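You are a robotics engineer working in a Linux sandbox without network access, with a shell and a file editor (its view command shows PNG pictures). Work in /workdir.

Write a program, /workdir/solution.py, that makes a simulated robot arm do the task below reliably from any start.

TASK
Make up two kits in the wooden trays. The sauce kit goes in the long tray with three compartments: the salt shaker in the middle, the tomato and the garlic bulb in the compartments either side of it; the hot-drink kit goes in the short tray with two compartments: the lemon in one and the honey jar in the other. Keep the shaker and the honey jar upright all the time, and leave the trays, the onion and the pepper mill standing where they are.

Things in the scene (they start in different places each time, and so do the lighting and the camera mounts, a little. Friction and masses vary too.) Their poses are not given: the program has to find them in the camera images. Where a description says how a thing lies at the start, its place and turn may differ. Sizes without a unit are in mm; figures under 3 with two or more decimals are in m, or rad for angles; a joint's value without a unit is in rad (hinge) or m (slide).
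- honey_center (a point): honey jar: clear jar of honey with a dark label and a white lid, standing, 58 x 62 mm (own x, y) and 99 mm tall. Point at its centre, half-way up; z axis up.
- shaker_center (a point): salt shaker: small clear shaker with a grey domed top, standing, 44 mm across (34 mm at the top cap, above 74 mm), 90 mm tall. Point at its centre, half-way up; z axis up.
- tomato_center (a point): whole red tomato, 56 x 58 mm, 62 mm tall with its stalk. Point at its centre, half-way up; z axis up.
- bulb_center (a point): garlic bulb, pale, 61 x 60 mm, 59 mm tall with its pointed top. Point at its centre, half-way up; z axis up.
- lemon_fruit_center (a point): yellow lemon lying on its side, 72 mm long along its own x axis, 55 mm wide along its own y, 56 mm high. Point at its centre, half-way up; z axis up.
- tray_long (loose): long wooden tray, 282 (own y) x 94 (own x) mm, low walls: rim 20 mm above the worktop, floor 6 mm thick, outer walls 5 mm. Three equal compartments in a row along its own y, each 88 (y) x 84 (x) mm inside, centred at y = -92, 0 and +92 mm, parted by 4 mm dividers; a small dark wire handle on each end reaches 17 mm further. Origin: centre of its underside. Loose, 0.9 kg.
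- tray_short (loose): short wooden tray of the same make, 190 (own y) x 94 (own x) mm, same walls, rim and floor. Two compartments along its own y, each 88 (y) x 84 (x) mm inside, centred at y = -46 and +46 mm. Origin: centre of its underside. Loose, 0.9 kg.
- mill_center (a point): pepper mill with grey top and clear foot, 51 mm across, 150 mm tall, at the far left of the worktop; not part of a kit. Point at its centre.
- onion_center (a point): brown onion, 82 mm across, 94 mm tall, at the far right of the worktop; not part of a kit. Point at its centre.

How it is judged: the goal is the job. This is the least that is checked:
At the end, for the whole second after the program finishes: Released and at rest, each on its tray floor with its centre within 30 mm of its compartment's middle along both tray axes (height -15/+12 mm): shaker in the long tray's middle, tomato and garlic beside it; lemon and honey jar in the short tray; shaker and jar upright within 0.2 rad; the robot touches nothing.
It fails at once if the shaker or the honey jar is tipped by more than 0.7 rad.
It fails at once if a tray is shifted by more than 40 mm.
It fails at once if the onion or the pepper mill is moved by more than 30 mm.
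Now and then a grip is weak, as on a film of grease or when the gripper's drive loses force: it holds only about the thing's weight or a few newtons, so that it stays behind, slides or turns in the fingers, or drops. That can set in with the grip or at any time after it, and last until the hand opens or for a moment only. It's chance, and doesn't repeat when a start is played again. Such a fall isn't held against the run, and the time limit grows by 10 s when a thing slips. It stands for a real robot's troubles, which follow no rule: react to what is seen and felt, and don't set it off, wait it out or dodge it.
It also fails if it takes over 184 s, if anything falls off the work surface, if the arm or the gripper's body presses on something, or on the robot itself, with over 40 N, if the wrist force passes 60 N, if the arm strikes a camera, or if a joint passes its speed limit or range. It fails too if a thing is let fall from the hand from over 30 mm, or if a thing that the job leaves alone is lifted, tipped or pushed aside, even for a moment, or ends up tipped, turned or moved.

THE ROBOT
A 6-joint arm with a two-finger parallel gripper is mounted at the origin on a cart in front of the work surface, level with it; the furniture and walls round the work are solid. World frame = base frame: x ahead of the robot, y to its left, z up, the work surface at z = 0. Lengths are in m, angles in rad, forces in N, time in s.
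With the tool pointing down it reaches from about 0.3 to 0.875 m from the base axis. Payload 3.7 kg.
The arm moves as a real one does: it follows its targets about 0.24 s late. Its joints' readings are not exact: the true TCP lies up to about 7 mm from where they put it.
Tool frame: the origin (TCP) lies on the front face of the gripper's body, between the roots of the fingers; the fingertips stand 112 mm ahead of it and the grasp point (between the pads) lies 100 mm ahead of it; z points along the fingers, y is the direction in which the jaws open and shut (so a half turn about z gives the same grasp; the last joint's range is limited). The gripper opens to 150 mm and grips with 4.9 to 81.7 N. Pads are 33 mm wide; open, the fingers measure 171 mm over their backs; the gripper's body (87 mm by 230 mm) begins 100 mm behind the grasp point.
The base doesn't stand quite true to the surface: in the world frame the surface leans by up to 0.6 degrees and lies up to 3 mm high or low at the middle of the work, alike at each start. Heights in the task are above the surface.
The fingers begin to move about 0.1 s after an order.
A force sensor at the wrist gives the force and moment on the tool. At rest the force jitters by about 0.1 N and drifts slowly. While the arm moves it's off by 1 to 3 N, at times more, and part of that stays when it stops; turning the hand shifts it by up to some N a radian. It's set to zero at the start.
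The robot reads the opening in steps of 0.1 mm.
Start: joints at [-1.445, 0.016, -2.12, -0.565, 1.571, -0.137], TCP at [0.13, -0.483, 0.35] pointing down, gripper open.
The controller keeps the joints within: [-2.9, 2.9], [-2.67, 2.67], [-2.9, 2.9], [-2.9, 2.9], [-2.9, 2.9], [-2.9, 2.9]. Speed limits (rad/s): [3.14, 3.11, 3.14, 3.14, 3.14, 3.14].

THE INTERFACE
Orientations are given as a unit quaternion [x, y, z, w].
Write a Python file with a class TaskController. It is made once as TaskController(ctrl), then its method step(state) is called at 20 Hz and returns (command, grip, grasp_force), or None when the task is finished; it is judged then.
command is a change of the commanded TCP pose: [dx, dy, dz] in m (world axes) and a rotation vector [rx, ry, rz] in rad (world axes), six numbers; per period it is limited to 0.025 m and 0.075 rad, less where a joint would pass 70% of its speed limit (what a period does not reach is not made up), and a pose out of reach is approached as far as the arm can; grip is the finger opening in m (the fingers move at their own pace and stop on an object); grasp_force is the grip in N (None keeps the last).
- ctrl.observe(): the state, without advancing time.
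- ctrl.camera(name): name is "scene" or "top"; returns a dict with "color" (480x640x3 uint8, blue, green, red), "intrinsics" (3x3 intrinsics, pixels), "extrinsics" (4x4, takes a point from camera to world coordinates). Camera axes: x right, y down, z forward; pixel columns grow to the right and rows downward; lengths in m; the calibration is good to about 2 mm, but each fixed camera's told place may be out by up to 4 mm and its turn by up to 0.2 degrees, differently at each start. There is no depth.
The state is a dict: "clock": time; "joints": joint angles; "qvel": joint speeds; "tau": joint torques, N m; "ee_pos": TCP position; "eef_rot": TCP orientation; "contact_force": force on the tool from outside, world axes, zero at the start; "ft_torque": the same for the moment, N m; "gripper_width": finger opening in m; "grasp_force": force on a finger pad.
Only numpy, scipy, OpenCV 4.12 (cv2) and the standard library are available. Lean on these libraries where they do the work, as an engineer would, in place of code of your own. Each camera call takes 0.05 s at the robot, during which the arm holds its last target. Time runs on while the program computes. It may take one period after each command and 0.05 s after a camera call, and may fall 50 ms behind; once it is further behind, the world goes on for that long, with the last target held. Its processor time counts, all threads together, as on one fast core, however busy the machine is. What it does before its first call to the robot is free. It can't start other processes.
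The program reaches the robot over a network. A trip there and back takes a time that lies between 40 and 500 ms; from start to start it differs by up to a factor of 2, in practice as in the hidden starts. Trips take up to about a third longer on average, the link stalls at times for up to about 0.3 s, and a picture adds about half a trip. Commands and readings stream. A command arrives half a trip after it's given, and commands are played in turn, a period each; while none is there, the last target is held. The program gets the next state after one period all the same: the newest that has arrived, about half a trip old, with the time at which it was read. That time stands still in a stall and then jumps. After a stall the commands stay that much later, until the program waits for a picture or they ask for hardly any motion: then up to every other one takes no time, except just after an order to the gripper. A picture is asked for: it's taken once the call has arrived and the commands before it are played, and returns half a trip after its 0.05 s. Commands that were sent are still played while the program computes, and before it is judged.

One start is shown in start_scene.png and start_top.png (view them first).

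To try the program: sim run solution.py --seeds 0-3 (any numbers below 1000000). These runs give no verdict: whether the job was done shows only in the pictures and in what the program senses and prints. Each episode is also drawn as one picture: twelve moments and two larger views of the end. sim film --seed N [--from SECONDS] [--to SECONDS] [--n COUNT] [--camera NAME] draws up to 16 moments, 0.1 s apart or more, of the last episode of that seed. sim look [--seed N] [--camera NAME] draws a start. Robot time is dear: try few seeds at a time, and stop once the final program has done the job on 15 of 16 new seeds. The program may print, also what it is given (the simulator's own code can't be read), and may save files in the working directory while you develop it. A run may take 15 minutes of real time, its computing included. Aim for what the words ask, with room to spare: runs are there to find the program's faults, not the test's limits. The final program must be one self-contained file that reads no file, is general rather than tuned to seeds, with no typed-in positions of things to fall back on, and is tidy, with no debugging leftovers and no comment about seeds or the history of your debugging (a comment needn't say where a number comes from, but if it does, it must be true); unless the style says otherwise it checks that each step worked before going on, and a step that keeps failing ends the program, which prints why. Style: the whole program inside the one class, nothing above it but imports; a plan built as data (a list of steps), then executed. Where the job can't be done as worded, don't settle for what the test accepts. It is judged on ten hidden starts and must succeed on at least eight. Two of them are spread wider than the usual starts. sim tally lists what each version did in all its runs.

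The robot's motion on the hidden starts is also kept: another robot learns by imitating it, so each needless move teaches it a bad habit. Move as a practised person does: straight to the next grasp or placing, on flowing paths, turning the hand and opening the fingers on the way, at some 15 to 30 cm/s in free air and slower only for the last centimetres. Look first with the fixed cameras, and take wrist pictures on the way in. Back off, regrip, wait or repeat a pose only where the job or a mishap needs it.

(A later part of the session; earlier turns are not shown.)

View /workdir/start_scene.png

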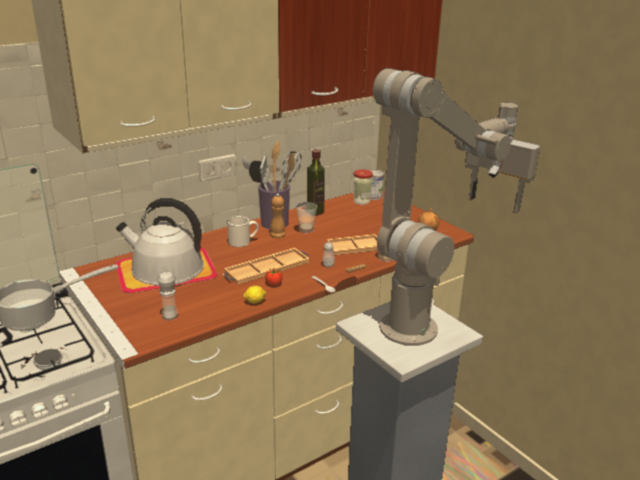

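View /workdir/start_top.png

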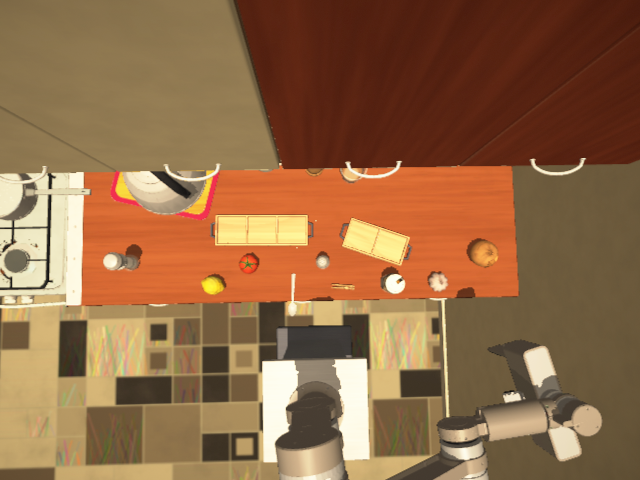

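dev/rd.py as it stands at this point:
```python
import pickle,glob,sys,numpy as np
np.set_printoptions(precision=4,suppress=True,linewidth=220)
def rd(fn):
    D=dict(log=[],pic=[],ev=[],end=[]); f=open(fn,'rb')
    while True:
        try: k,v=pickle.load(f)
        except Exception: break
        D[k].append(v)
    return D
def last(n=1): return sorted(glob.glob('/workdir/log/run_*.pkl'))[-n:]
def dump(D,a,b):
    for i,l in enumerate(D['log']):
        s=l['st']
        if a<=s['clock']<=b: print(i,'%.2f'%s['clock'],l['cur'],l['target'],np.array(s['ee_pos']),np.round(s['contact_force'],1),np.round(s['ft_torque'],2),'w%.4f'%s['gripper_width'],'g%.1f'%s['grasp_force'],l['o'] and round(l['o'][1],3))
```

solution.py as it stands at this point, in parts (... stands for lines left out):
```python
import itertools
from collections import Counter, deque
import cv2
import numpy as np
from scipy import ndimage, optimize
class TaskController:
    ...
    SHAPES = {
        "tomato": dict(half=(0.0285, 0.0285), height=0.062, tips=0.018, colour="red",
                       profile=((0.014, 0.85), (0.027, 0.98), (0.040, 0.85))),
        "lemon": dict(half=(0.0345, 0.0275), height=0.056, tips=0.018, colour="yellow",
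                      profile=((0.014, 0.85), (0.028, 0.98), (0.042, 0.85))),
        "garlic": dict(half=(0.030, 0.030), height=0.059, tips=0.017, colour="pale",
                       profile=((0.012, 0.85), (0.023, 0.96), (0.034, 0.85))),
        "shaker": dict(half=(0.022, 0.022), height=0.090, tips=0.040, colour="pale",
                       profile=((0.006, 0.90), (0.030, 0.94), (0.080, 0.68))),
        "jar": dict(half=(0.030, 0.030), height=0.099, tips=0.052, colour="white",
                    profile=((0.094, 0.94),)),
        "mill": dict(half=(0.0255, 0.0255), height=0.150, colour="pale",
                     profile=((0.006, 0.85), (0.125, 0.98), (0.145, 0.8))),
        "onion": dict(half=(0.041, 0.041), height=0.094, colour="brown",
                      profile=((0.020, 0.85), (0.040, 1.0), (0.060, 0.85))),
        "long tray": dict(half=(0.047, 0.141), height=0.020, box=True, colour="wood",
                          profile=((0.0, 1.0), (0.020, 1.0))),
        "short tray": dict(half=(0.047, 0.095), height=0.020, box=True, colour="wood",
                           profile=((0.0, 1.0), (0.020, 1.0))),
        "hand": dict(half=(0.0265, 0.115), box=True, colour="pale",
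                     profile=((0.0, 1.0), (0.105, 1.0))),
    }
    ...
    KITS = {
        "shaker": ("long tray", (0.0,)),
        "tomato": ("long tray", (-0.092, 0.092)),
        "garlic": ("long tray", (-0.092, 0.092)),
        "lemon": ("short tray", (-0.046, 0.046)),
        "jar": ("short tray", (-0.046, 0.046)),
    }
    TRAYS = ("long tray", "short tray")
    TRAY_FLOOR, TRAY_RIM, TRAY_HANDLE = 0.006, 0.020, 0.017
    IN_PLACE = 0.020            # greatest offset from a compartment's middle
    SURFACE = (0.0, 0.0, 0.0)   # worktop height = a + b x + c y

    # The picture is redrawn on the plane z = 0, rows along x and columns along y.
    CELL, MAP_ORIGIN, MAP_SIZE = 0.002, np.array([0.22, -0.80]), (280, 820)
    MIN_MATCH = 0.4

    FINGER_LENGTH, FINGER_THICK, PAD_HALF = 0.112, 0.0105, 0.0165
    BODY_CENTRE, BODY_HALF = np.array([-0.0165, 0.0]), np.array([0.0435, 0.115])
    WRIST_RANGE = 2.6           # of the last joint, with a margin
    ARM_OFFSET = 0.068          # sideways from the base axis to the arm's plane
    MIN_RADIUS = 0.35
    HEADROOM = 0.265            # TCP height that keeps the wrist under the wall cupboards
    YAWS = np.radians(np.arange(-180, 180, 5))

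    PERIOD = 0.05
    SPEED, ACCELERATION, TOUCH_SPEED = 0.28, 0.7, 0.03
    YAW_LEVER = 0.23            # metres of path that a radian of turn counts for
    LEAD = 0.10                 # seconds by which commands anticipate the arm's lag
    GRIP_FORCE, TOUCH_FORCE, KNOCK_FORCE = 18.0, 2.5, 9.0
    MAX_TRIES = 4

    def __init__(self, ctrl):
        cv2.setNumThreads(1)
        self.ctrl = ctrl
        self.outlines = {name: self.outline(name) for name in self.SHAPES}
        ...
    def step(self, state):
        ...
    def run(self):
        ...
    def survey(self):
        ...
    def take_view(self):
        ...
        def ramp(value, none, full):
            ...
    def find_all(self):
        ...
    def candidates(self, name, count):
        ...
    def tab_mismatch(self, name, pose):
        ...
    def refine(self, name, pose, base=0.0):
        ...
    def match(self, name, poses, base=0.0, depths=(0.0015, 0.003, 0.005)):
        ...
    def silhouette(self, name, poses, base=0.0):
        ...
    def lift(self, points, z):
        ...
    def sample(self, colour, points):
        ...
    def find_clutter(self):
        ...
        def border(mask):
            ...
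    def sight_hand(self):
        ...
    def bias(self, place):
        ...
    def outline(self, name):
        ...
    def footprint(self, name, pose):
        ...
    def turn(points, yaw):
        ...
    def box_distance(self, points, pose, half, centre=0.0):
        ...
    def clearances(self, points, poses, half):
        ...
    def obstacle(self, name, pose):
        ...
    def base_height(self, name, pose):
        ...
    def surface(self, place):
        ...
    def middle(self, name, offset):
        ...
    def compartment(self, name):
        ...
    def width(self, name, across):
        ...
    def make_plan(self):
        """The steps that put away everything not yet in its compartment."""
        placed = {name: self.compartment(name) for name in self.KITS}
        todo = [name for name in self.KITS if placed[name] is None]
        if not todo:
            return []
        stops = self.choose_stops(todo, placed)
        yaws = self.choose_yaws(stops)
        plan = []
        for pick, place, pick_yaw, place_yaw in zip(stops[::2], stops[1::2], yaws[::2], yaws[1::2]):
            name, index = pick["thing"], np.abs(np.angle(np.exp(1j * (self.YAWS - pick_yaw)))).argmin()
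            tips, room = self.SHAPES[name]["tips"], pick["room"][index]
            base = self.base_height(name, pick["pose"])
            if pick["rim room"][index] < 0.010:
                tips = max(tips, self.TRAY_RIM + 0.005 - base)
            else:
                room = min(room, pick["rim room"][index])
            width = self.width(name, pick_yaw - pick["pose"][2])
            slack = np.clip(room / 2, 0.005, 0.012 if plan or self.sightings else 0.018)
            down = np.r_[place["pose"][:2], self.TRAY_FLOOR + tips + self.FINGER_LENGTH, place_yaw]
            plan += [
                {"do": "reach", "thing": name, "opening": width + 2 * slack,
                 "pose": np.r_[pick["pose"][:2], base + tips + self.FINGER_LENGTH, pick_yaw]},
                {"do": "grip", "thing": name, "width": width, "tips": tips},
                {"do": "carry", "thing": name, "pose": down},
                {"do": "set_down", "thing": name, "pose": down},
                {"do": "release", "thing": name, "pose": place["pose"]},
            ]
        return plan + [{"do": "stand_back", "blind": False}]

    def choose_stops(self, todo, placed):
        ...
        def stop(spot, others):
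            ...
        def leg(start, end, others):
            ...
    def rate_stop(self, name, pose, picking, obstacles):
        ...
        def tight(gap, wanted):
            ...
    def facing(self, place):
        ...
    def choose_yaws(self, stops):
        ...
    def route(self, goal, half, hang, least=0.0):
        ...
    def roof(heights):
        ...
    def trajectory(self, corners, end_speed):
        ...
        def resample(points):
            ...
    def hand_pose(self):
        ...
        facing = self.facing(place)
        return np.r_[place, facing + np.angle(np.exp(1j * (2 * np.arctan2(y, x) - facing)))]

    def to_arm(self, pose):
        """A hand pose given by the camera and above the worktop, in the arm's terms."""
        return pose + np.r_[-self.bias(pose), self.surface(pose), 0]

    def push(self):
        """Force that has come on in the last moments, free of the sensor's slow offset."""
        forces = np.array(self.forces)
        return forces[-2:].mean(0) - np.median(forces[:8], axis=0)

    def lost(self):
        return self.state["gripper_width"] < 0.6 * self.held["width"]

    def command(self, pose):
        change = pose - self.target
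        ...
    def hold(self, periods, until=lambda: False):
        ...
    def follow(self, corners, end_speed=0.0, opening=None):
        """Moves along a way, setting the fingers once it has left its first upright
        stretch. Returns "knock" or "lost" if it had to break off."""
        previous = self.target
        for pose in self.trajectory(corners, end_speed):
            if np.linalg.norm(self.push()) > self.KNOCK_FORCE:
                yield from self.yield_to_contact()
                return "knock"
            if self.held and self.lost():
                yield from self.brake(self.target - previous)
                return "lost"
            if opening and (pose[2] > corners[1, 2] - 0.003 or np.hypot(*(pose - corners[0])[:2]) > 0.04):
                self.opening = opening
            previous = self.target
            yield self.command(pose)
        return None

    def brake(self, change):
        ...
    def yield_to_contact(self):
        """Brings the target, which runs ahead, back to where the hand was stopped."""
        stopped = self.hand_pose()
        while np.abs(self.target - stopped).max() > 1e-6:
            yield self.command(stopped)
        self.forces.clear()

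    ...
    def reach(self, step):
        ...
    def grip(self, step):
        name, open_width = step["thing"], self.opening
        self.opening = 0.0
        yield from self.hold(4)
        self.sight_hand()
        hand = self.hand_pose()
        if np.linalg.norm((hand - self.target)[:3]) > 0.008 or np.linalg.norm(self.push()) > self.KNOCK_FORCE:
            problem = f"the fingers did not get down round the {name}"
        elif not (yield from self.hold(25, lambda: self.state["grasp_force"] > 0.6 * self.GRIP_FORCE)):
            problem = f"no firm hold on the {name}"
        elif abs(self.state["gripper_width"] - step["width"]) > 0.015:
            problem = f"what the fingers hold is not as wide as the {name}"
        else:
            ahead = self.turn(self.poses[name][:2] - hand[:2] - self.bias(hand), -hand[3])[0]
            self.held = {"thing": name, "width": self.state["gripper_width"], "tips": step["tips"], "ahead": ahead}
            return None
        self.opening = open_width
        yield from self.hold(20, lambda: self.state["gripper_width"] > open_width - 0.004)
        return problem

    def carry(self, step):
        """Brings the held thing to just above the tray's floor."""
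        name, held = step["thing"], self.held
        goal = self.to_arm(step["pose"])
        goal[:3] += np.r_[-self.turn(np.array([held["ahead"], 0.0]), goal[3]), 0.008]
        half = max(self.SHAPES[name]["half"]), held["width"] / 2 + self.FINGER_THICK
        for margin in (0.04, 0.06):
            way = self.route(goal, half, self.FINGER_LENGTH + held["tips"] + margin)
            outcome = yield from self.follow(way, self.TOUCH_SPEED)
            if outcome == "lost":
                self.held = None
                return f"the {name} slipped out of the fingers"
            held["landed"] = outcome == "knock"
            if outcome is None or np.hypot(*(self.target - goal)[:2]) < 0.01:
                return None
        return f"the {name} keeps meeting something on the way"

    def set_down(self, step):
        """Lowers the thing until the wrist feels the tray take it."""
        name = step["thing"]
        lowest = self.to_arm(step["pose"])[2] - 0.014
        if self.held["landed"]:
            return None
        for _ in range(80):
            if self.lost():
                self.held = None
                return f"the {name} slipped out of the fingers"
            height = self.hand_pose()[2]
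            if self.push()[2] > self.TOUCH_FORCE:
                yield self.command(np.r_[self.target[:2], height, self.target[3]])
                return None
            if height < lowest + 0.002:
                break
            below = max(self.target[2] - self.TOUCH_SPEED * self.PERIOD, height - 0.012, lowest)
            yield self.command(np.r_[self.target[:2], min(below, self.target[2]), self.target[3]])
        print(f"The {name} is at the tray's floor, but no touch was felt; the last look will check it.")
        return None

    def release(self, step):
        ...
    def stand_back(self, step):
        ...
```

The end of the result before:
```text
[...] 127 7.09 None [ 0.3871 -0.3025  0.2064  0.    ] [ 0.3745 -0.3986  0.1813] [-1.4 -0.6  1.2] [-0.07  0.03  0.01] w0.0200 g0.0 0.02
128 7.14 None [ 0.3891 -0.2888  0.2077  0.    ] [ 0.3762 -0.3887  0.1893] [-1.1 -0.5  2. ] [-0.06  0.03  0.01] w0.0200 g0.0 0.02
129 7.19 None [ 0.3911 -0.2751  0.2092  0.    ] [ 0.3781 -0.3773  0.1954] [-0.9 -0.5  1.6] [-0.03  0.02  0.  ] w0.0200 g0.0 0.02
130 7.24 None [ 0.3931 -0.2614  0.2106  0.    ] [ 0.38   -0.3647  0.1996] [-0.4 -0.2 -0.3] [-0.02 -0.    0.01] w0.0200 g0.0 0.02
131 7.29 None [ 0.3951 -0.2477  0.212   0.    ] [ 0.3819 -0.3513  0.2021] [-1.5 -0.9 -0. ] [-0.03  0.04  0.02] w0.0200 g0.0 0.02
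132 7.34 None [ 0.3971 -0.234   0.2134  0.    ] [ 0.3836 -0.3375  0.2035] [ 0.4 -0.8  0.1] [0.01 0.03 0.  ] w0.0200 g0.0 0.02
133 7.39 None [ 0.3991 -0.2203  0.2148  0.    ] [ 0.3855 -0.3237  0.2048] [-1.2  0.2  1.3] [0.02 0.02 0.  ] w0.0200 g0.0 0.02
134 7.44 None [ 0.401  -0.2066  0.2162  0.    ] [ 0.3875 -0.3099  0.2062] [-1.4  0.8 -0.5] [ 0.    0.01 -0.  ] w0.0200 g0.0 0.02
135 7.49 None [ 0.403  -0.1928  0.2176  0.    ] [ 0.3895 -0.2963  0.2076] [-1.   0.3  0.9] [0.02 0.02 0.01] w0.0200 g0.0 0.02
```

```bash
cd /workdir; python3 - <<'E'
s=open('solution.py').read()
def R(a,b):
    global s
    assert s.count(a)==1,(a,s.count(a)); s=s.replace(a,b)
R("SPEED, ACCELERATION, TOUCH_SPEED = 0.28, 0.7, 0.03","SPEED, ACCELERATION, TOUCH_SPEED = 0.28, 0.7, 0.012")
R("YAW_LEVER = 0.23","YAW_LEVER = 0.21")
R("GRIP_FORCE, TOUCH_FORCE, KNOCK_FORCE = 18.0, 2.5, 9.0","GRIP_FORCE, TOUCH_FORCE, KNOCK_FORCE = 13.0, 2.5, 7.0")
R("SURFACE = (0.0, 0.0, 0.0) ","SURFACE = (0.0015, 0.0, 0.0) ")
R('''    def push(self):
        """Force that has come on in the last moments, free of the sensor's slow offset."""
        forces = np.array(self.forces)
        return forces[-2:].mean(0) - np.median(forces[:8], axis=0)
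''','''    def knocked(self):
        """Whether a force has come on in the last moments, over the sensor's slow offset."""
        sizes = np.linalg.norm(self.forces, axis=1)
        return sizes[-1] - np.median(sizes[:8]) > self.KNOCK_FORCE

    def supported(self):
        """Whether something has begun to bear the hand up."""
        upward = np.array(self.forces)[:, 2]
        return upward[-1] - np.median(upward[:8]) > self.TOUCH_FORCE
''')
R("if np.linalg.norm(self.push()) > self.KNOCK_FORCE:\n                yield","if self.knocked():\n                yield")
R("or np.linalg.norm(self.push()) > self.KNOCK_FORCE:","or self.knocked():")
R("""        self.forces.clear()
""","""        yield from self.hold(14, lambda: not self.knocked())
""")
R("goal[3]), 0.008]","goal[3]), 0.0025]")
R('''        lowest = self.to_arm(step["pose"])[2] - 0.014''','''        lowest = self.to_arm(step["pose"])[2] - 0.010''')
R("if self.push()[2] > self.TOUCH_FORCE:","if self.supported():")
R("np.r_[self.target[:2], height, self.target[3]])","np.r_[self.target[:2], height + 0.0005, self.target[3]])")
R("height - 0.012, lowest)","height - 0.0045, lowest)")
R("""            if pick["rim room"][index] < 0.010:
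                tips = max(tips, self.TRAY_RIM + 0.005 - base)""","""            sighted = bool(plan or self.sightings)
            if pick["rim room"][index] < (0.014 if sighted else 0.024):
                tips = max(tips, self.TRAY_RIM + 0.005 - base)""")
R("0.012 if plan or self.sightings else 0.018","0.012 if sighted else 0.018")
open('solution.py','w').write(s)
E
cat solution.py dev/logger.py > dev/logged.py; sim run dev/logged.py --seeds 0; cd dev; python3 -c "
from rd import *
D=rd(last()[0]); dump(D,2.0,11); print(D['end'])"
```

```text
seed 0: ran (30.22 s, 0.56 s of it while the program computed)
  peaks (forces smoothed over 0.04 s; joint_speed as a share of its limit): {'wrist_N': 34.35, 'joint_speed': 0.41}
  printed:
    /workdir/log/run_1799217027_dd22.pkl
    Both kits are made up.
seed 0 drawn, picture: /workdir/pics/film_5_0.png
1 run
28 2.00 ('reach', 'lemon') [ 0.3886 -0.3452  0.2129 -2.2236] [ 0.3168 -0.3851  0.2524] [ 0.  -0.3  0. ] [0.01 0.01 0.  ] w0.0910 g0.0 0.091
29 2.05 ('reach', 'lemon') [ 0.3982 -0.3401  0.2078 -2.2575] [ 0.3264 -0.3801  0.2473] [ 1.3 -0.1  0.1] [-0.   -0.01 -0.  ] w0.0910 g0.0 0.091
30 2.10 ('reach', 'lemon') [ 0.4077 -0.3351  0.2026 -2.2913] [ 0.3359 -0.3749  0.2422] [-0.1 -0.3  0.7] [-0.02  0.   -0.  ] w0.0910 g0.0 0.091
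31 2.15 ('reach', 'lemon') [ 0.4165 -0.3304  0.1972 -2.3223] [ 0.3453 -0.3694  0.2368] [-0.5  0.6 -0.5] [ 0.02  0.01 -0.  ] w0.0910 g0.0 0.091
32 2.20 ('reach', 'lemon') [ 0.4229 -0.327   0.1914 -2.3451] [ 0.3547 -0.3642  0.2315] [-1.1 -0.3 -0.1] [0.02 0.03 0.  ] w0.0910 g0.0 0.091
33 2.25 ('reach', 'lemon') [ 0.4266 -0.325   0.1846 -2.3579] [ 0.3643 -0.3591  0.2264] [ 0.5 -0.3  0.7] [ 0.01  0.01 -0.  ] w0.0910 g0.0 0.091
34 2.30 ('reach', 'lemon') [ 0.428  -0.3243  0.1763 -2.3629] [ 0.3739 -0.354   0.2213] [0.1 0.8 0.5] [-0.    0.01 -0.  ] w0.0910 g0.0 0.091
35 2.35 ('reach', 'lemon') [ 0.4282 -0.3242  0.1657 -2.3637] [ 0.3834 -0.3489  0.2163] [ 0.4 -0.3 -0.5] [-0.   -0.01 -0.  ] w0.0910 g0.0 0.091
36 2.40 ('reach', 'lemon') [ 0.4277 -0.3245  0.1544 -2.3618] [ 0.3927 -0.344   0.2112] [ 0.5 -0.1 -0.7] [ 0.03 -0.02 -0.01] w0.0910 g0.0 0.091
37 2.45 ('reach', 'lemon') [ 0.4267 -0.325   0.147  -2.3585] [ 0.4014 -0.3394  0.2059] [ 0.6  0.7 -0.2] [ 0.03 -0.06  0.01] w0.0910 g0.0 0.091
38 2.50 ('reach', 'lemon') [ 0.4263 -0.3252  0.1423 -2.3569] [ 0.409  -0.3354  0.2003] [ 0.6  0.  -0.1] [ 0.03 -0.07 -0.01] w0.0910 g0.0 0.091
39 2.55 ('reach', 'lemon') [ 0.4261 -0.3253  0.1386 -2.3564] [ 0.4151 -0.3323  0.1942] [1.  0.1 0.4] [ 0.04 -0.07 -0.01] w0.0910 g0.0 0.091
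40 2.60 ('reach', 'lemon') [ 0.4261 -0.3253  0.1355 -2.3563] [ 0.4197 -0.33    0.187 ] [ 0.3 -0.2 -0.1] [ 0.07 -0.03 -0.  ] w0.0910 g0.0 0.091
41 2.65 ('reach', 'lemon') [ 0.4261 -0.3253  0.133  -2.3562] [ 0.423  -0.3286  0.1791] [ 1.2 -0.1  0.3] [ 0.02 -0.07 -0.01] w0.0910 g0.0 0.091
42 2.70 ('reach', 'lemon') [ 0.4261 -0.3253  0.1309 -2.3562] [ 0.4248 -0.3277  0.1705] [ 0.7  0.4 -0.9] [ 0.   -0.05  0.01] w0.0910 g0.0 0.091
43 2.75 ('reach', 'lemon') [ 0.4261 -0.3253  0.1299 -2.3562] [ 0.4256 -0.3269  0.1622] [ 0.9  0.4 -1.1] [ 0.01 -0.03 -0.  ] w0.0910 g0.0 0.091
44 2.80 ('reach', 'lemon') [ 0.4261 -0.3253  0.1298 -2.3562] [ 0.4259 -0.3263  0.1549] [ 1.  -0.3 -1.3] [ 0.   -0.02 -0.  ] w0.0910 g0.0 0.091
45 2.85 ('reach', 'lemon') [ 0.4261 -0.3253  0.1315 -2.3562] [ 0.426  -0.326   0.1489] [ 0.5 -0.9 -0.3] [ 0.   -0.01 -0.  ] w0.0910 g0.0 0.091
46 2.90 ('reach', 'lemon') [ 0.4261 -0.3253  0.1315 -2.3562] [ 0.4261 -0.3258  0.144 ] [ 0.8 -0.6 -0.3] [ 0.01 -0.01  0.01] w0.0910 g0.0 0.091
47 2.95 ('reach', 'lemon') [ 0.4261 -0.3253  0.1315 -2.3562] [ 0.4261 -0.3258  0.1402] [ 0.7 -0.1  0. ] [ 0.01 -0.01 -0.  ] w0.0910 g0.0 0.091
48 3.00 ('grip', 'lemon') [ 0.4261 -0.3253  0.1315 -2.3562] [ 0.4262 -0.3257  0.1372] [ 0.2 -0.9 -0.4] [ 0.01 -0.    0.  ] w0.0910 g0.0 0.0
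49 3.05 ('grip', 'lemon') [ 0.4261 -0.3253  0.1315 -2.3562] [ 0.4261 -0.3257  0.135 ] [ 0.7 -0.5 -0.4] [-0.   -0.01  0.  ] w0.0910 g0.0 0.0
50 3.10 ('grip', 'lemon') [ 0.4261 -0.3253  0.1315 -2.3562] [ 0.4261 -0.3256  0.1338] [ 0.8  0.1 -0.4] [ 0.01 -0.01  0.01] w0.0910 g0.0 0.0
51 3.15 ('grip', 'lemon') [ 0.4261 -0.3253  0.1315 -2.3562] [ 0.4261 -0.3256  0.1332] [ 0.6 -0.5 -0.7] [-0.01 -0.01  0.01] w0.0910 g0.0 0.0
52 3.20 ('grip', 'lemon') [ 0.4261 -0.3253  0.1315 -2.3562] [ 0.4262 -0.3256  0.1331] [ 0.4 -0.6 -0.2] [-0.02 -0.02  0.01] w0.0908 g0.0 0.0
53 3.44 ('grip', 'lemon') [ 0.4261 -0.3253  0.1315 -2.3562] [ 0.4263 -0.3256  0.1326] [ 0.7 -0.7  0.4] [-0.07 -0.08  0.01] w0.0543 g0.1 0.0
54 3.49 ('carry', 'lemon') [ 0.4261 -0.3253  0.1363 -2.3561] [ 0.4263 -0.3256  0.1325] [-1.3  1.   3.9] [ 0.3   0.37 -0.01] w0.0530 g13.0 0.0
55 3.54 ('carry', 'lemon') [ 0.4261 -0.3253  0.1414 -2.3561] [ 0.4263 -0.3256  0.1325] [-1.4  0.9  4.6] [ 0.31  0.44 -0.01] w0.0530 g13.0 0.0
56 3.59 ('carry', 'lemon') [ 0.4261 -0.3252  0.1495 -2.3559] [ 0.4263 -0.3256  0.1325] [-1.9  1.4  5.8] [ 0.4   0.55 -0.01] w0.0530 g13.0 0.0
57 3.64 ('carry', 'lemon') [ 0.4262 -0.3251  0.1589 -2.3553] [ 0.4263 -0.3256  0.1325] [-2.   1.5  6.5] [ 0.44  0.62 -0.01] w0.0530 g13.0 0.0
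58 3.69 ('carry', 'lemon') [ 0.4265 -0.3246  0.1701 -2.3534] [ 0.4263 -0.3256  0.1325] [-1.6  1.2  4.9] [ 0.39  0.52 -0.01] w0.0530 g13.0 0.0
59 3.74 ('carry', 'lemon') [ 0.4273 -0.3233  0.1811 -2.3478] [ 0.426  -0.3253  0.1326] [ 0.2 -0.4 -1.4] [ 0.   -0.03 -0.  ] w0.0530 g13.0 0.0
60 3.79 ('carry', 'lemon') [ 0.4289 -0.3205  0.1882 -2.3365] [ 0.4255 -0.3248  0.1336] [ 0.3 -0.7 -1.7] [-0.01 -0.   -0.01] w0.0530 g13.0 0.0
61 3.84 ('carry', 'lemon') [ 0.4314 -0.3163  0.1909 -2.3196] [ 0.4251 -0.3244  0.1365] [ 0.3 -0.1 -2. ] [ 0.    0.01 -0.  ] w0.0530 g13.0 0.0
62 3.89 ('carry', 'lemon') [ 0.4347 -0.3107  0.192  -2.2965] [ 0.4251 -0.3243  0.1416] [ 0.5 -0.1 -2.5] [0.   0.01 0.  ] w0.0530 g13.0 0.0
63 3.94 ('carry', 'lemon') [ 0.4392 -0.3031  0.1922 -2.2656] [ 0.4253 -0.3243  0.1486] [-0.2  0.1 -2.6] [-0.01  0.01 -0.01] w0.0530 g13.0 0.0
64 3.99 ('carry', 'lemon') [ 0.4445 -0.294   0.1916 -2.2288] [ 0.4259 -0.3241  0.1569] [-0.1  0.3 -0.7] [-0.03  0.03 -0.  ] w0.0530 g13.0 0.0
65 4.04 ('carry', 'lemon') [ 0.4504 -0.2841  0.1907 -2.1881] [ 0.4269 -0.3235  0.1657] [ 0.  -0.7 -0.2] [-0.04  0.02  0.  ] w0.0530 g13.0 0.0
66 4.09 ('carry', 'lemon') [ 0.4568 -0.2733  0.1902 -2.1442] [ 0.4283 -0.322   0.1738] [ 0.2 -1.1 -0. ] [-0.06  0.01 -0.  ] w0.0530 g13.0 0.0
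67 4.14 ('carry', 'lemon') [ 0.4629 -0.2628  0.19   -2.1015] [ 0.4302 -0.3194  0.1802] [-0.  -1.8 -0.4] [-0.06  0.03 -0.  ] w0.0530 g13.0 0.0
68 4.19 ('carry', 'lemon') [ 0.4686 -0.2532  0.19   -2.0622] [ 0.4327 -0.3154  0.1847] [ 0.3 -1.8  0. ] [-0.08  0.03 -0.01] w0.0530 g13.0 0.0
69 4.24 ('carry', 'lemon') [ 0.4743 -0.2436  0.19   -2.023 ] [ 0.4359 -0.3098  0.1873] [-0.1 -1.4  0.2] [-0.05  0.05 -0.01] w0.0530 g13.0 0.0
70 4.29 ('carry', 'lemon') [ 0.48   -0.234   0.19   -1.9839] [ 0.4401 -0.303   0.1887] [-0.4 -0.8 -0.5] [-0.06  0.03 -0.01] w0.0530 g13.0 0.0
71 4.34 ('carry', 'lemon') [ 0.4856 -0.2244  0.19   -1.9448] [ 0.445  -0.2952  0.1894] [-0.5 -1.3 -1.3] [-0.04  0.02 -0.01] w0.0530 g13.0 0.0
72 4.39 ('carry', 'lemon') [ 0.491  -0.2153  0.1898 -1.9077] [ 0.4502 -0.2864  0.1897] [-0.5  0.2 -1. ] [-0.03  0.02 -0.  ] w0.0530 g13.0 0.0
73 4.44 ('carry', 'lemon') [ 0.4954 -0.2078  0.1892 -1.8775] [ 0.4556 -0.2771  0.1896] [ 0.2 -0.8 -1. ] [-0.02 -0.    0.  ] w0.0530 g13.0 0.0
74 4.49 ('carry', 'lemon') [ 0.4986 -0.2024  0.1874 -1.8552] [ 0.4611 -0.2676  0.1896] [ 0.6  0.2 -1.2] [-0.02 -0.03 -0.  ] w0.0530 g13.0 0.0
75 4.54 ('carry', 'lemon') [ 0.5009 -0.1985  0.1837 -1.8392] [ 0.4664 -0.2579  0.1894] [ 0.8  0.8 -1.5] [ 0.01 -0.    0.  ] w0.0530 g13.0 0.0
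76 4.59 ('carry', 'lemon') [ 0.5022 -0.1963  0.178  -1.8306] [ 0.4717 -0.2482  0.1893] [ 0.5 -0.2 -1.9] [ 0.01  0.   -0.  ] w0.0530 g13.0 0.0
77 4.64 ('carry', 'lemon') [ 0.5027 -0.1955  0.1701 -1.8271] [ 0.4772 -0.2388  0.1896] [ 1.1 -0.  -1.2] [ 0.02 -0.01  0.  ] w0.0530 g13.0 0.0
78 4.69 ('carry', 'lemon') [ 0.5028 -0.1953  0.1604 -1.8265] [ 0.4826 -0.2299  0.1899] [-0.1 -0.8 -0.2] [ 0.05 -0.03  0.01] w0.0530 g13.0 0.0
79 4.74 ('carry', 'lemon') [ 0.5024 -0.196   0.1525 -1.829 ] [ 0.4873 -0.2217  0.1895] [ 0.8 -0.5 -0.1] [ 0.05 -0.05  0.01] w0.0530 g13.0 0.0
80 4.79 ('carry', 'lemon') [ 0.502  -0.1965  0.1482 -1.8314] [ 0.4914 -0.2146  0.1882] [ 0.   0.5 -0.9] [ 0.11 -0.02  0.  ] w0.0530 g13.0 0.0
81 4.84 ('carry', 'lemon') [ 0.5019 -0.1967  0.1449 -1.8322] [ 0.4949 -0.209   0.186 ] [ 0.4  0.4 -0. ] [ 0.08 -0.05  0.01] w0.0530 g13.0 0.0
82 4.89 ('carry', 'lemon') [ 0.5019 -0.1968  0.1422 -1.8324] [ 0.4978 -0.2049  0.1825] [0.7 0.5 0.3] [ 0.09 -0.04  0.02] w0.0530 g13.0 0.0
83 4.94 ('carry', 'lemon') [ 0.5019 -0.1968  0.14   -1.8325] [ 0.5    -0.2021  0.1775] [1.  0.5 0.4] [ 0.06 -0.04  0.  ] w0.0530 g13.0 0.0
84 4.99 ('carry', 'lemon') [ 0.5019 -0.1968  0.1385 -1.8325] [ 0.5012 -0.2001  0.1711] [ 1.3  0.3 -0.4] [ 0.06 -0.06  0.01] w0.0530 g13.0 0.0
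85 5.04 ('carry', 'lemon') [ 0.5019 -0.1968  0.1378 -1.8325] [ 0.5016 -0.1988  0.1642] [ 0.4 -0.2 -1.3] [ 0.04 -0.05  0.  ] w0.0530 g13.0 0.0
86 5.09 ('carry', 'lemon') [ 0.5019 -0.1968  0.137  -1.8325] [ 0.5017 -0.1979  0.158 ] [-0.2  0.3 -2. ] [ 0.03 -0.01  0.  ] w0.0530 g13.0 0.0
87 5.14 ('set_down', 'lemon') [ 0.5019 -0.1968  0.137  -1.8325] [ 0.5016 -0.1974  0.1528] [-0.8 -0.5 -2.6] [ 0.02 -0.01 -0.  ] w0.0530 g13.0 0.0
88 5.19 ('set_down', 'lemon') [ 0.5019 -0.1968  0.137  -1.8325] [ 0.5017 -0.1971  0.1487] [-0.2 -0.9 -1.2] [ 0.   -0.   -0.01] w0.0530 g13.0 0.0
89 5.24 ('set_down', 'lemon') [ 0.5019 -0.1968  0.137  -1.8325] [ 0.5017 -0.1971  0.1455] [ 0.4 -0.3 -1.2] [ 0.01 -0.02 -0.  ] w0.0530 g13.0 0.0
90 5.29 ('set_down', 'lemon') [ 0.5019 -0.1968  0.137  -1.8325] [ 0.5018 -0.197   0.1431] [ 0.4 -0.2 -1.2] [ 0.   -0.02  0.01] w0.0530 g13.0 0.0
91 5.34 ('set_down', 'lemon') [ 0.5019 -0.1968  0.1369 -1.8325] [ 0.5018 -0.1971  0.1414] [ 0.1  0.2 -1.1] [ 0.02 -0.01  0.01] w0.0530 g13.0 0.0
92 5.39 ('set_down', 'lemon') [ 0.5019 -0.1968  0.1363 -1.8325] [ 0.5019 -0.1971  0.1402] [ 0.1  0.3 -1.1] [ 0.02 -0.01  0.01] w0.0530 g13.0 0.0
93 5.44 ('set_down', 'lemon') [ 0.5019 -0.1968  0.1357 -1.8325] [ 0.5019 -0.1971  0.1394] [-0.  -0.2 -0.6] [0. 0. 0.] w0.0530 g13.0 0.0
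94 5.49 ('set_down', 'lemon') [ 0.5019 -0.1968  0.1351 -1.8325] [ 0.502  -0.1971  0.1389] [ 0.3 -0.3 -0.7] [ 0.   -0.01  0.  ] w0.0530 g13.0 0.0
95 5.54 ('set_down', 'lemon') [ 0.5019 -0.1968  0.1345 -1.8325] [ 0.502  -0.1971  0.1386] [ 0.1 -0.3 -0.6] [-0.01  0.01  0.01] w0.0530 g13.0 0.0
96 5.59 ('set_down', 'lemon') [ 0.5019 -0.1968  0.139  -1.8325] [ 0.5021 -0.1971  0.1385] [-1.8  0.7  3.6] [ 0.16  0.42 -0.01] w0.0530 g13.0 0.0
97 5.64 ('release', 'lemon') [ 0.5019 -0.1968  0.139  -1.8325] [ 0.5023 -0.1972  0.1385] [-2.6  1.1  6.4] [ 0.26  0.75 -0.01] w0.0530 g13.0 0.067
98 5.69 ('release', 'lemon') [ 0.5019 -0.1968  0.139  -1.8325] [ 0.5024 -0.1972  0.1384] [-4.   1.7 11.2] [ 0.43  1.2  -0.02] w0.0531 g13.0 0.067
99 5.74 ('release', 'lemon') [ 0.5019 -0.1968  0.139  -1.8325] [ 0.5026 -0.1973  0.1384] [-5.   2.4 15.4] [ 0.61  1.58 -0.05] w0.0531 g13.0 0.067
100 5.79 ('release', 'lemon') [ 0.5019 -0.1968  0.139  -1.8325] [ 0.5027 -0.1974  0.1384] [-5.6  2.7 16.5] [ 0.66  1.71 -0.04] w0.0531 g13.0 0.067
101 5.84 ('release', 'lemon') [ 0.5019 -0.1968  0.139  -1.8325] [ 0.5028 -0.1973  0.1384] [-0.3  0.4  5.2] [0.09 0.26 0.  ] w0.0532 g3.9 0.067
102 5.89 ('reach', 'shaker') [ 0.5019 -0.1968  0.1438 -1.8325] [ 0.5024 -0.1972  0.138 ] [ 0.  -0.5  0.1] [-0.    0.01 -0.  ] w0.0580 g0.0 0.067
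103 5.94 ('reach', 'shaker') [ 0.5019 -0.1968  0.1489 -1.8324] [ 0.5021 -0.197   0.1379] [ 0.4 -0.2 -0.3] [ 0.01 -0.    0.01] w0.0637 g0.0 0.067
104 5.99 ('reach', 'shaker') [ 0.5019 -0.1967  0.1569 -1.8324] [ 0.502  -0.1969  0.138 ] [ 0.4  0.2 -0.2] [ 0.01 -0.01  0.01] w0.0657 g0.0 0.067
105 6.04 ('reach', 'shaker') [ 0.5018 -0.1966  0.1662 -1.8321] [ 0.502  -0.1969  0.1383] [ 0.3 -0.1 -0. ] [-0. -0. -0.] w0.0666 g0.0 0.067
106 6.09 ('reach', 'shaker') [ 0.5017 -0.1961  0.1773 -1.8313] [ 0.5018 -0.1968  0.1387] [ 0.5  0.1 -0.6] [ 0.01 -0.02  0.01] w0.0669 g0.0 0.067
107 6.14 ('reach', 'shaker') [ 0.5011 -0.1946  0.1891 -1.8287] [ 0.5015 -0.1967  0.1394] [ 0.1  0.  -0.6] [-0.   -0.02  0.  ] w0.0669 g0.0 0.067
108 6.19 ('reach', 'shaker') [ 0.4999 -0.1911  0.1982 -1.8228] [ 0.5011 -0.1964  0.1413] [ 0.1 -0.4 -0.9] [ 0.01 -0.01 -0.01] w0.0670 g0.0 0.068
109 6.24 ('reach', 'shaker') [ 0.4981 -0.1858  0.2024 -1.8136] [ 0.5009 -0.1963  0.1447] [-0.5  0.  -1.2] [ 0.01  0.01 -0.01] w0.0670 g0.0 0.068
110 6.29 ('reach', 'shaker') [ 0.4956 -0.1783  0.2048 -1.8009] [ 0.5009 -0.1963  0.15  ] [-0.5 -0.6 -0.6] [ 0.01 -0.01  0.01] w0.0670 g0.0 0.068
111 6.34 ('reach', 'shaker') [ 0.4921 -0.1682  0.2068 -1.7835] [ 0.501  -0.1963  0.1569] [-0.1 -0.3 -0.7] [ 0.   -0.02  0.01] w0.0670 g0.0 0.068
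112 6.39 ('reach', 'shaker') [ 0.4879 -0.1559  0.2084 -1.7625] [ 0.5012 -0.1959  0.1653] [ 0.1 -0.6 -0.9] [-0.02 -0.01 -0.  ] w0.0671 g0.0 0.068
113 6.44 ('reach', 'shaker') [ 0.4833 -0.1424  0.2099 -1.7394] [ 0.5012 -0.1949  0.1745] [-0.1 -0.4 -0.7] [-0.04 -0.02  0.  ] w0.0677 g0.0 0.068
114 6.49 ('reach', 'shaker') [ 0.4786 -0.1287  0.212  -1.7159] [ 0.5009 -0.1929  0.1834] [-0.7 -0.6 -0.4] [-0.04 -0.    0.  ] w0.0678 g0.0 0.068
115 6.54 ('reach', 'shaker') [ 0.4742 -0.1159  0.2142 -1.694 ] [ 0.5003 -0.1896  0.1912] [-0.2 -1.5  0.6] [-0.07 -0.03  0.  ] w0.0680 g0.0 0.068
116 6.59 ('reach', 'shaker') [ 0.47   -0.1037  0.2164 -1.6732] [ 0.4989 -0.1845  0.1973] [ 0.3 -1.5  0.1] [-0.1  -0.05  0.  ] w0.0680 g0.0 0.068
117 6.64 ('reach', 'shaker') [ 0.4659 -0.0915  0.2187 -1.6523] [ 0.4965 -0.1772  0.2017] [ 0.8 -1.3  0.6] [-0.07 -0.03 -0.  ] w0.0680 g0.0 0.068
118 6.69 ('reach', 'shaker') [ 0.4617 -0.0793  0.221  -1.6314] [ 0.4933 -0.1681  0.2048] [ 2.1 -0.8  0.6] [-0.06 -0.04  0.  ] w0.0680 g0.0 0.068
119 6.74 ('reach', 'shaker') [ 0.4575 -0.0671  0.2232 -1.6105] [ 0.4897 -0.1575  0.2074] [ 0.  -0.7  0.5] [-0.02  0.   -0.01] w0.0680 g0.0 0.068
120 6.79 ('reach', 'shaker') [ 0.4533 -0.0549  0.2253 -1.5896] [ 0.4857 -0.1459  0.2097] [ 0.1 -0.7 -0.4] [-0. -0.  0.] w0.0680 g0.0 0.068
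121 6.84 ('reach', 'shaker') [ 0.4491 -0.0427  0.227  -1.5686] [ 0.4817 -0.134   0.2119] [ 0.7 -0.6  0.5] [-0.  0.  0.] w0.0680 g0.0 0.068
122 6.89 ('reach', 'shaker') [ 0.4449 -0.0303  0.2278 -1.5475] [ 0.4776 -0.1219  0.2142] [ 0.1 -0.5  1.3] [0.01 0.   0.  ] w0.0680 g0.0 0.068
123 6.94 ('reach', 'shaker') [ 0.4408 -0.0184  0.2278 -1.527 ] [ 0.4736 -0.1098  0.2166] [ 0.1 -0.   0.4] [ 0.   -0.02 -0.  ] w0.0680 g0.0 0.068
124 6.99 ('reach', 'shaker') [ 0.4374 -0.0084  0.2269 -1.51  ] [ 0.4695 -0.0976  0.2189] [ 0.5 -0.4  0.3] [ 0.   -0.   -0.01] w0.0680 g0.0 0.068
125 7.04 ('reach', 'shaker') [ 0.4349 -0.001   0.2249 -1.4974] [ 0.4654 -0.0855  0.2211] [ 0.  -0.5  0.7] [0.01 0.   0.01] w0.0680 g0.0 0.068
126 7.09 ('reach', 'shaker') [ 0.4331  0.0043  0.2214 -1.4882] [ 0.4613 -0.0733  0.2233] [-0.5  0.4  0.7] [ 0.01 -0.01 -0.  ] w0.0680 g0.0 0.068
127 7.14 ('reach', 'shaker') [ 0.432   0.0074  0.216  -1.4829] [ 0.4572 -0.061   0.2252] [-0.2  0.5  1.4] [ 0.02 -0.01  0.  ] w0.0680 g0.0 0.068
128 7.19 ('reach', 'shaker') [ 0.4316  0.0086  0.2085 -1.4808] [ 0.4531 -0.0489  0.2266] [0.1 0.6 1.2] [ 0.03 -0.    0.  ] w0.0680 g0.0 0.068
129 7.24 ('reach', 'shaker') [ 0.4314  0.0091  0.1983 -1.48  ] [ 0.4489 -0.0373  0.227 ] [ 0.2  0.9 -0.9] [ 0.06  0.02 -0.01] w0.0680 g0.0 0.068
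130 7.29 ('reach', 'shaker') [ 0.4316  0.0087  0.186  -1.4808] [ 0.4451 -0.0266  0.227 ] [-0.9  0.3 -0.2] [0.06 0.03 0.01] w0.0680 g0.0 0.068
131 7.34 ('reach', 'shaker') [ 0.4319  0.0078  0.1753 -1.4822] [ 0.4419 -0.0175  0.2262] [0.8 0.3 0.7] [0.07 0.03 0.01] w0.0680 g0.0 0.068
132 7.39 ('reach', 'shaker') [ 0.4321  0.0073  0.1687 -1.4831] [ 0.4394 -0.0099  0.2245] [-0.5  1.1  1.7] [0.09 0.03 0.01] w0.0680 g0.0 0.068
133 7.44 ('reach', 'shaker') [ 0.4321  0.0071  0.1642 -1.4834] [ 0.4375 -0.0041  0.2216] [-0.7  1.4  0.5] [ 0.07  0.03 -0.  ] w0.0680 g0.0 0.068
134 7.49 ('reach', 'shaker') [ 0.4321  0.0071  0.1605 -1.4835] [0.4363 0.0001 0.2168] [-0.4  1.2  1.9] [0.09 0.03 0.01] w0.0680 g0.0 0.068
135 7.54 ('reach', 'shaker') [ 0.4321  0.0071  0.1575 -1.4835] [0.4356 0.0029 0.21  ] [0.1 1.2 0.6] [0.07 0.02 0.  ] w0.0680 g0.0 0.068
136 7.59 ('reach', 'shaker') [ 0.4321  0.0071  0.155  -1.4835] [0.435  0.0046 0.2014] [0.  0.5 0. ] [ 0.05 -0.01 -0.  ] w0.0680 g0.0 0.068
137 7.64 ('reach', 'shaker') [ 0.4321  0.0071  0.1529 -1.4835] [0.4343 0.0056 0.1922] [-0.1  0.  -0.5] [ 0.03 -0.   -0.01] w0.0680 g0.0 0.068
138 7.69 ('reach', 'shaker') [ 0.4321  0.0071  0.1519 -1.4835] [0.4336 0.0062 0.1838] [-0.5  0.5 -0.3] [ 0.03 -0.    0.  ] w0.0680 g0.0 0.068
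139 7.74 ('reach', 'shaker') [ 0.4321  0.0071  0.1519 -1.4835] [0.4331 0.0065 0.1767] [-0.3  0.6 -0.4] [ 0.03 -0.    0.  ] w0.0680 g0.0 0.068
140 7.79 ('reach', 'shaker') [ 0.4321  0.0071  0.1535 -1.4835] [0.4328 0.0067 0.1709] [ 0.   0.6 -0.4] [ 0.02 -0.    0.  ] w0.0680 g0.0 0.068
141 7.84 ('reach', 'shaker') [ 0.4321  0.0071  0.1535 -1.4835] [0.4327 0.0067 0.1662] [ 0.3  0.3 -0.1] [ 0.02 -0.01  0.  ] w0.0680 g0.0 0.068
142 7.89 ('reach', 'shaker') [ 0.4321  0.0071  0.1535 -1.4835] [0.4326 0.0068 0.1625] [ 0.3  0.5 -0.1] [ 0.02 -0.01 -0.  ] w0.0680 g0.0 0.068
143 7.94 ('grip', 'shaker') [ 0.4321  0.0071  0.1535 -1.4835] [0.4325 0.0068 0.1595] [-0.2  0.2 -0.2] [ 0.01 -0.01 -0.  ] w0.0680 g0.0 0.0
144 7.99 ('grip', 'shaker') [ 0.4321  0.0071  0.1535 -1.4835] [0.4324 0.0069 0.1573] [-0.5 -0.3 -0.4] [ 0.   -0.01  0.  ] w0.0680 g0.0 0.0
145 8.04 ('grip', 'shaker') [ 0.4321  0.0071  0.1535 -1.4835] [0.4323 0.0069 0.156 ] [-0.   0.4 -0.3] [ 0.02 -0.02  0.  ] w0.0680 g0.0 0.0
146 8.09 ('grip', 'shaker') [ 0.4321  0.0071  0.1535 -1.4835] [0.4324 0.0069 0.1555] [0.1 0.5 0.1] [ 0.02 -0.02 -0.  ] w0.0680 g0.0 0.0
147 8.14 ('grip', 'shaker') [ 0.4321  0.0071  0.1535 -1.4835] [0.4325 0.0069 0.1553] [0.1 0.2 0.2] [ 0.02 -0.02  0.  ] w0.0678 g0.0 0.0
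148 8.38 ('carry', 'shaker') [ 0.4321  0.0071  0.1583 -1.4835] [0.4325 0.0069 0.1547] [-0.3  0.2  2.5] [ 0.    0.03 -0.  ] w0.0381 g13.0 0.0
149 8.43 ('carry', 'shaker') [ 0.4322  0.0071  0.1634 -1.4835] [0.4326 0.0069 0.1547] [-1.1  0.   4.4] [0.02 0.25 0.01] w0.0381 g13.2 0.0
150 8.48 ('carry', 'shaker') [ 0.4322  0.0071  0.1715 -1.4834] [0.4326 0.0069 0.1546] [-1.3  0.2  6. ] [ 0.03  0.38 -0.01] w0.0381 g13.3 0.0
151 8.53 ('carry', 'shaker') [ 0.4323  0.0073  0.181  -1.4832] [0.4326 0.0069 0.1546] [-0.3  0.5  4.7] [0.06 0.06 0.  ] w0.0381 g13.2 0.0
152 8.58 ('carry', 'shaker') [ 0.4326  0.0079  0.1921 -1.4823] [0.4326 0.0069 0.1546] [0.5 0.3 2.8] [ 0.01 -0.11  0.  ] w0.0382 g8.5 0.0
153 8.63 ('carry', 'shaker') [ 0.4336  0.0095  0.2031 -1.4799] [0.432  0.007  0.1547] [ 0.6 -0.9  1.4] [-0.1  -0.16  0.  ] w0.0382 g8.1 0.0
154 8.68 ('carry', 'shaker') [ 0.4356  0.0129  0.2102 -1.4749] [0.4313 0.0071 0.1558] [ 0.1 -0.3  0.4] [-0.04 -0.08  0.  ] w0.0379 g8.0 0.0
155 8.73 ('carry', 'shaker') [ 0.4385  0.0179  0.213  -1.4676] [0.4309 0.0072 0.1588] [0.9 0.3 0.9] [ 0.01 -0.1   0.01] w0.0370 g8.0 0.0
156 8.78 ('carry', 'shaker') [ 0.4425  0.0247  0.214  -1.4575] [0.431  0.0072 0.1638] [1.1 0.1 0.8] [ 0.01 -0.08  0.  ] w0.0354 g8.0 0.0
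157 8.83 ('carry', 'shaker') [ 0.4479  0.0339  0.2143 -1.444 ] [0.4313 0.0074 0.1706] [ 0.   0.1 -0.5] [ 0.   -0.04  0.  ] w0.0335 g8.2 0.0
158 8.88 ('carry', 'shaker') [ 0.4543  0.0448  0.2136 -1.428 ] [0.4319 0.008  0.1785] [-0.7 -0.2 -1.8] [-0.02  0.06 -0.01] w0.0331 g8.0 0.0
159 8.93 ('carry', 'shaker') [ 0.4614  0.0568  0.2127 -1.4103] [0.433  0.0091 0.187 ] [-2.  -0.6 -1.9] [-0.06  0.11 -0.  ] w0.0328 g13.1 0.0
160 8.98 ('carry', 'shaker') [ 0.469   0.0697  0.2122 -1.3912] [0.4348 0.0112 0.195 ] [-0.7 -0.9  0.2] [-0.06  0.05 -0.  ] w0.0327 g13.0 0.0
161 9.03 ('carry', 'shaker') [ 0.4764  0.0823  0.212  -1.3727] [0.4372 0.0146 0.2015] [-0.3 -1.5  1. ] [-0.08  0.02 -0.01] w0.0327 g13.0 0.0
162 9.08 ('carry', 'shaker') [ 0.4832  0.0939  0.212  -1.3556] [0.4401 0.0194 0.206 ] [-1.4 -1.4  0.1] [-0.07  0.05 -0.01] w0.0327 g13.0 0.0
163 9.13 ('carry', 'shaker') [ 0.49    0.1055  0.212  -1.3386] [0.4439 0.0258 0.2088] [-0.3 -1.1 -0.1] [-0.06  0.06  0.01] w0.0327 g13.0 0.0
164 9.18 ('carry', 'shaker') [ 0.4968  0.117   0.212  -1.3216] [0.4485 0.0338 0.2105] [-0.4 -1.2 -0.6] [-0.06  0.04 -0.01] w0.0327 g13.0 0.0
165 9.23 ('carry', 'shaker') [ 0.5036  0.1285  0.212  -1.3046] [0.4541 0.043  0.2116] [-0.7 -0.3 -1.5] [-0.04  0.03  0.01] w0.0327 g13.0 0.0
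166 9.28 ('carry', 'shaker') [ 0.5104  0.1401  0.212  -1.2876] [0.4602 0.0532 0.2122] [ 0.1 -0.7 -1.1] [-0.02  0.01 -0.01] w0.0327 g13.0 0.0
167 9.33 ('carry', 'shaker') [ 0.5171  0.1516  0.212  -1.2706] [0.4667 0.0641 0.2124] [ 0.5 -0.3 -1.7] [ 0.01 -0.    0.  ] w0.0327 g13.0 0.0
168 9.38 ('carry', 'shaker') [ 0.5236  0.1626  0.2118 -1.2545] [0.4733 0.0753 0.2124] [-0.3 -0.4 -0.8] [ 0.01  0.   -0.  ] w0.0327 g13.0 0.0
169 9.43 ('carry', 'shaker') [ 0.5288  0.1715  0.2112 -1.2413] [0.48   0.0866 0.2124] [-0.2  0.6 -0.3] [0.02 0.01 0.  ] w0.0327 g13.0 0.0
170 9.48 ('carry', 'shaker') [ 0.5327  0.1781  0.2094 -1.2316] [0.4867 0.098  0.2124] [-0.5 -0.1 -0.6] [ 0.02 -0.   -0.  ] w0.0327 g13.0 0.0
171 9.53 ('carry', 'shaker') [ 0.5355  0.1828  0.2057 -1.2246] [0.4935 0.1095 0.2124] [ 0.3  0.  -1.6] [ 0.02 -0.   -0.01] w0.0327 g13.0 0.0
172 9.58 ('carry', 'shaker') [ 0.537   0.1854  0.2    -1.2209] [0.5002 0.1209 0.2124] [ 0.4 -0.  -1.1] [ 0.02 -0.01 -0.  ] w0.0327 g13.0 0.0
173 9.63 ('carry', 'shaker') [ 0.5376  0.1864  0.1921 -1.2194] [0.5069 0.1323 0.2124] [ 1.  -0.4 -0.8] [ 0.05 -0.01 -0.  ] w0.0327 g13.0 0.0
174 9.68 ('carry', 'shaker') [ 0.5377  0.1866  0.1824 -1.2191] [0.5133 0.1431 0.2123] [ 0.8  0.2 -0.8] [ 0.07 -0.04 -0.  ] w0.0327 g13.0 0.0
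175 9.73 ('carry', 'shaker') [ 0.5373  0.1859  0.1745 -1.2202] [0.5191 0.1531 0.2119] [ 0.3  0.6 -1.1] [ 0.09 -0.05  0.01] w0.0327 g13.0 0.0
176 9.78 ('carry', 'shaker') [ 0.5369  0.1852  0.1702 -1.2212] [0.5241 0.1618 0.2109] [ 0.2  0.9 -0.7] [ 0.11 -0.06 -0.  ] w0.0327 g13.0 0.0
177 9.83 ('carry', 'shaker') [ 0.5367  0.1849  0.1669 -1.2216] [0.5281 0.1689 0.2086] [0.7 1.3 0.3] [ 0.13 -0.1   0.01] w0.0327 g13.0 0.0
178 9.88 ('carry', 'shaker') [ 0.5367  0.1848  0.1642 -1.2217] [0.531  0.1744 0.2047] [-0.3  0.4 -0.6] [ 0.11 -0.03  0.01] w0.0327 g13.0 0.0
179 9.93 ('carry', 'shaker') [ 0.5367  0.1848  0.162  -1.2217] [0.5331 0.1784 0.1994] [-0.5  1.2 -0.9] [ 0.1  -0.04 -0.  ] w0.0327 g13.0 0.0
180 9.98 ('carry', 'shaker') [ 0.5367  0.1848  0.1605 -1.2217] [0.5344 0.181  0.193 ] [-2.1  1.5  3.8] [-0.02  0.02  0.02] w0.0327 g13.0 0.0
181 10.03 ('carry', 'shaker') [ 0.5369  0.1834  0.1804 -1.2237] [0.537  0.1828 0.1892] [-3.7 -0.7 26.6] [-0.67  1.08 -0.02] w0.0331 g13.6 0.0
182 10.08 ('carry', 'shaker') [ 0.537   0.1828  0.1892 -1.2246] [0.5385 0.1838 0.1851] [-4.3 -1.4 26.8] [-0.7   1.2  -0.02] w0.0334 g13.6 0.0
183 10.13 ('carry', 'shaker') [ 0.537   0.1828  0.1892 -1.2246] [0.5393 0.1843 0.181 ] [-7.4 -2.9 32.5] [-1.09  2.22 -0.05] w0.0335 g15.6 0.0
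184 10.18 ('carry', 'shaker') [ 0.537   0.1828  0.1892 -1.2246] [0.5397 0.1846 0.1774] [-8.3 -2.9 33.8] [-1.18  2.33 -0.07] w0.0341 g15.6 0.0
185 10.23 ('carry', 'shaker') [ 0.537   0.1828  0.1892 -1.2246] [0.5394 0.1846 0.1744] [-8.1 -3.  30.8] [-1.18  2.2  -0.05] w0.0343 g15.2 0.0
186 10.28 ('carry', 'shaker') [ 0.537   0.1828  0.1892 -1.2246] [0.5387 0.1845 0.1741] [ 2.1 -1.1 11.5] [-0.27 -0.58  0.02] w0.0342 g12.7 0.0
187 10.33 ('release', 'shaker') [ 0.537   0.1828  0.1892 -1.2246] [0.5369 0.1843 0.1748] [-0.3 -0.  -2.7] [0.02 0.08 0.  ] w0.0342 g12.3 0.052
188 10.38 ('release', 'shaker') [ 0.537   0.1828  0.1892 -1.2246] [0.5357 0.1841 0.1771] [-0.9  0.1 -2.2] [0.02 0.07 0.  ] w0.0342 g12.3 0.052
189 10.43 ('release', 'shaker') [ 0.537   0.1828  0.1892 -1.2246] [0.5357 0.1839 0.1806] [-0.1  0.2 -1.3] [0.04 0.02 0.  ] w0.0342 g12.3 0.052
190 10.48 ('release', 'shaker') [ 0.537   0.1828  0.1892 -1.2246] [0.5362 0.1837 0.1839] [ 0.1  0.3 -0.7] [ 0.04 -0.    0.  ] w0.0342 g12.3 0.052
191 10.53 ('release', 'shaker') [ 0.537   0.1828  0.1892 -1.2246] [0.5366 0.1836 0.1862] [-0.1 -0.  -0.7] [ 0.02  0.01 -0.  ] w0.0343 g4.2 0.052
192 10.58 ('reach', 'jar') [ 0.5369  0.1828  0.194  -1.2245] [0.5369 0.1834 0.1876] [-0.2  0.   0.4] [ 0.01 -0.    0.01] w0.0391 g0.0 0.052
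193 10.63 ('reach', 'jar') [ 0.5368  0.183   0.199  -1.2244] [0.537  0.1832 0.1883] [ 0.2 -0.2  0.3] [ 0.02 -0.01 -0.  ] w0.0461 g0.0 0.052
194 10.68 ('reach', 'jar') [ 0.5365  0.1832  0.207  -1.2241] [0.537  0.1831 0.1886] [0.2 0.1 0.2] [0.02 0.   0.  ] w0.0500 g0.0 0.052
195 10.73 ('reach', 'jar') [ 0.5357  0.1839  0.2163 -1.2235] [0.5369 0.1829 0.1887] [-0.1 -0.  -0.2] [0.01 0.   0.01] w0.0514 g0.0 0.052
196 10.78 ('reach', 'jar') [ 0.5336  0.1856  0.2262 -1.222 ] [0.5368 0.1828 0.1889] [-0.3 -0.1 -0.2] [ 0.02 -0.01  0.  ] w0.0518 g0.0 0.052
197 10.83 ('reach', 'jar') [ 0.5298  0.1889  0.233  -1.219 ] [0.5366 0.1827 0.1896] [-0.3 -0.  -0.7] [ 0.02 -0.01 -0.  ] w0.0520 g0.0 0.084
198 10.88 ('reach', 'jar') [ 0.5244  0.1933  0.2352 -1.215 ] [0.5364 0.1827 0.1915] [-0.2  0.1 -0.6] [ 0.02 -0.01  0.01] w0.0521 g0.0 0.084
199 10.93 ('reach', 'jar') [ 0.5172  0.1994  0.2362 -1.2095] [0.5363 0.1827 0.195 ] [-0.1 -0.4 -1.7] [ 0.02  0.01 -0.  ] w0.0521 g0.0 0.084
200 10.98 ('reach', 'jar') [ 0.508   0.2071  0.2364 -1.2024] [0.5362 0.1827 0.2003] [ 0.2 -0.4 -1.1] [-0.02 -0.01 -0.  ] w0.0521 g0.0 0.084
[([(array([ 0.4263, -0.3256]), array([ 0.0028, -0.0001])), (array([0.4325, 0.0069]), array([0.0035, 0.0018])), (array([0.4191, 0.2821]), array([0.0014, 0.0057])), (array([ 0.3947, -0.1722]), array([0.0024, 0.0011])), (array([0.424 , 0.3716]), array([0.0014, 0.0054]))], {'long tray': array([0.5406, 0.1848, 0.1202]), 'short tray': array([ 0.5037, -0.1528,  0.0035]), 'tomato': array([0.5536, 0.0937, 0.    ]), 'lemon': array([ 0.5036, -0.198 ,  1.2138]), 'onion': array([ 0.4601, -0.5127,  0.    ]), 'jar': array([ 0.5032, -0.1047,  0.    ]), 'garlic': array([0.5317, 0.2757, 0.    ]), 'shaker': array([0.5393, 0.1814, 0.    ]), 'mill': array([0.4626, 0.5368, 0.    ])})]
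```

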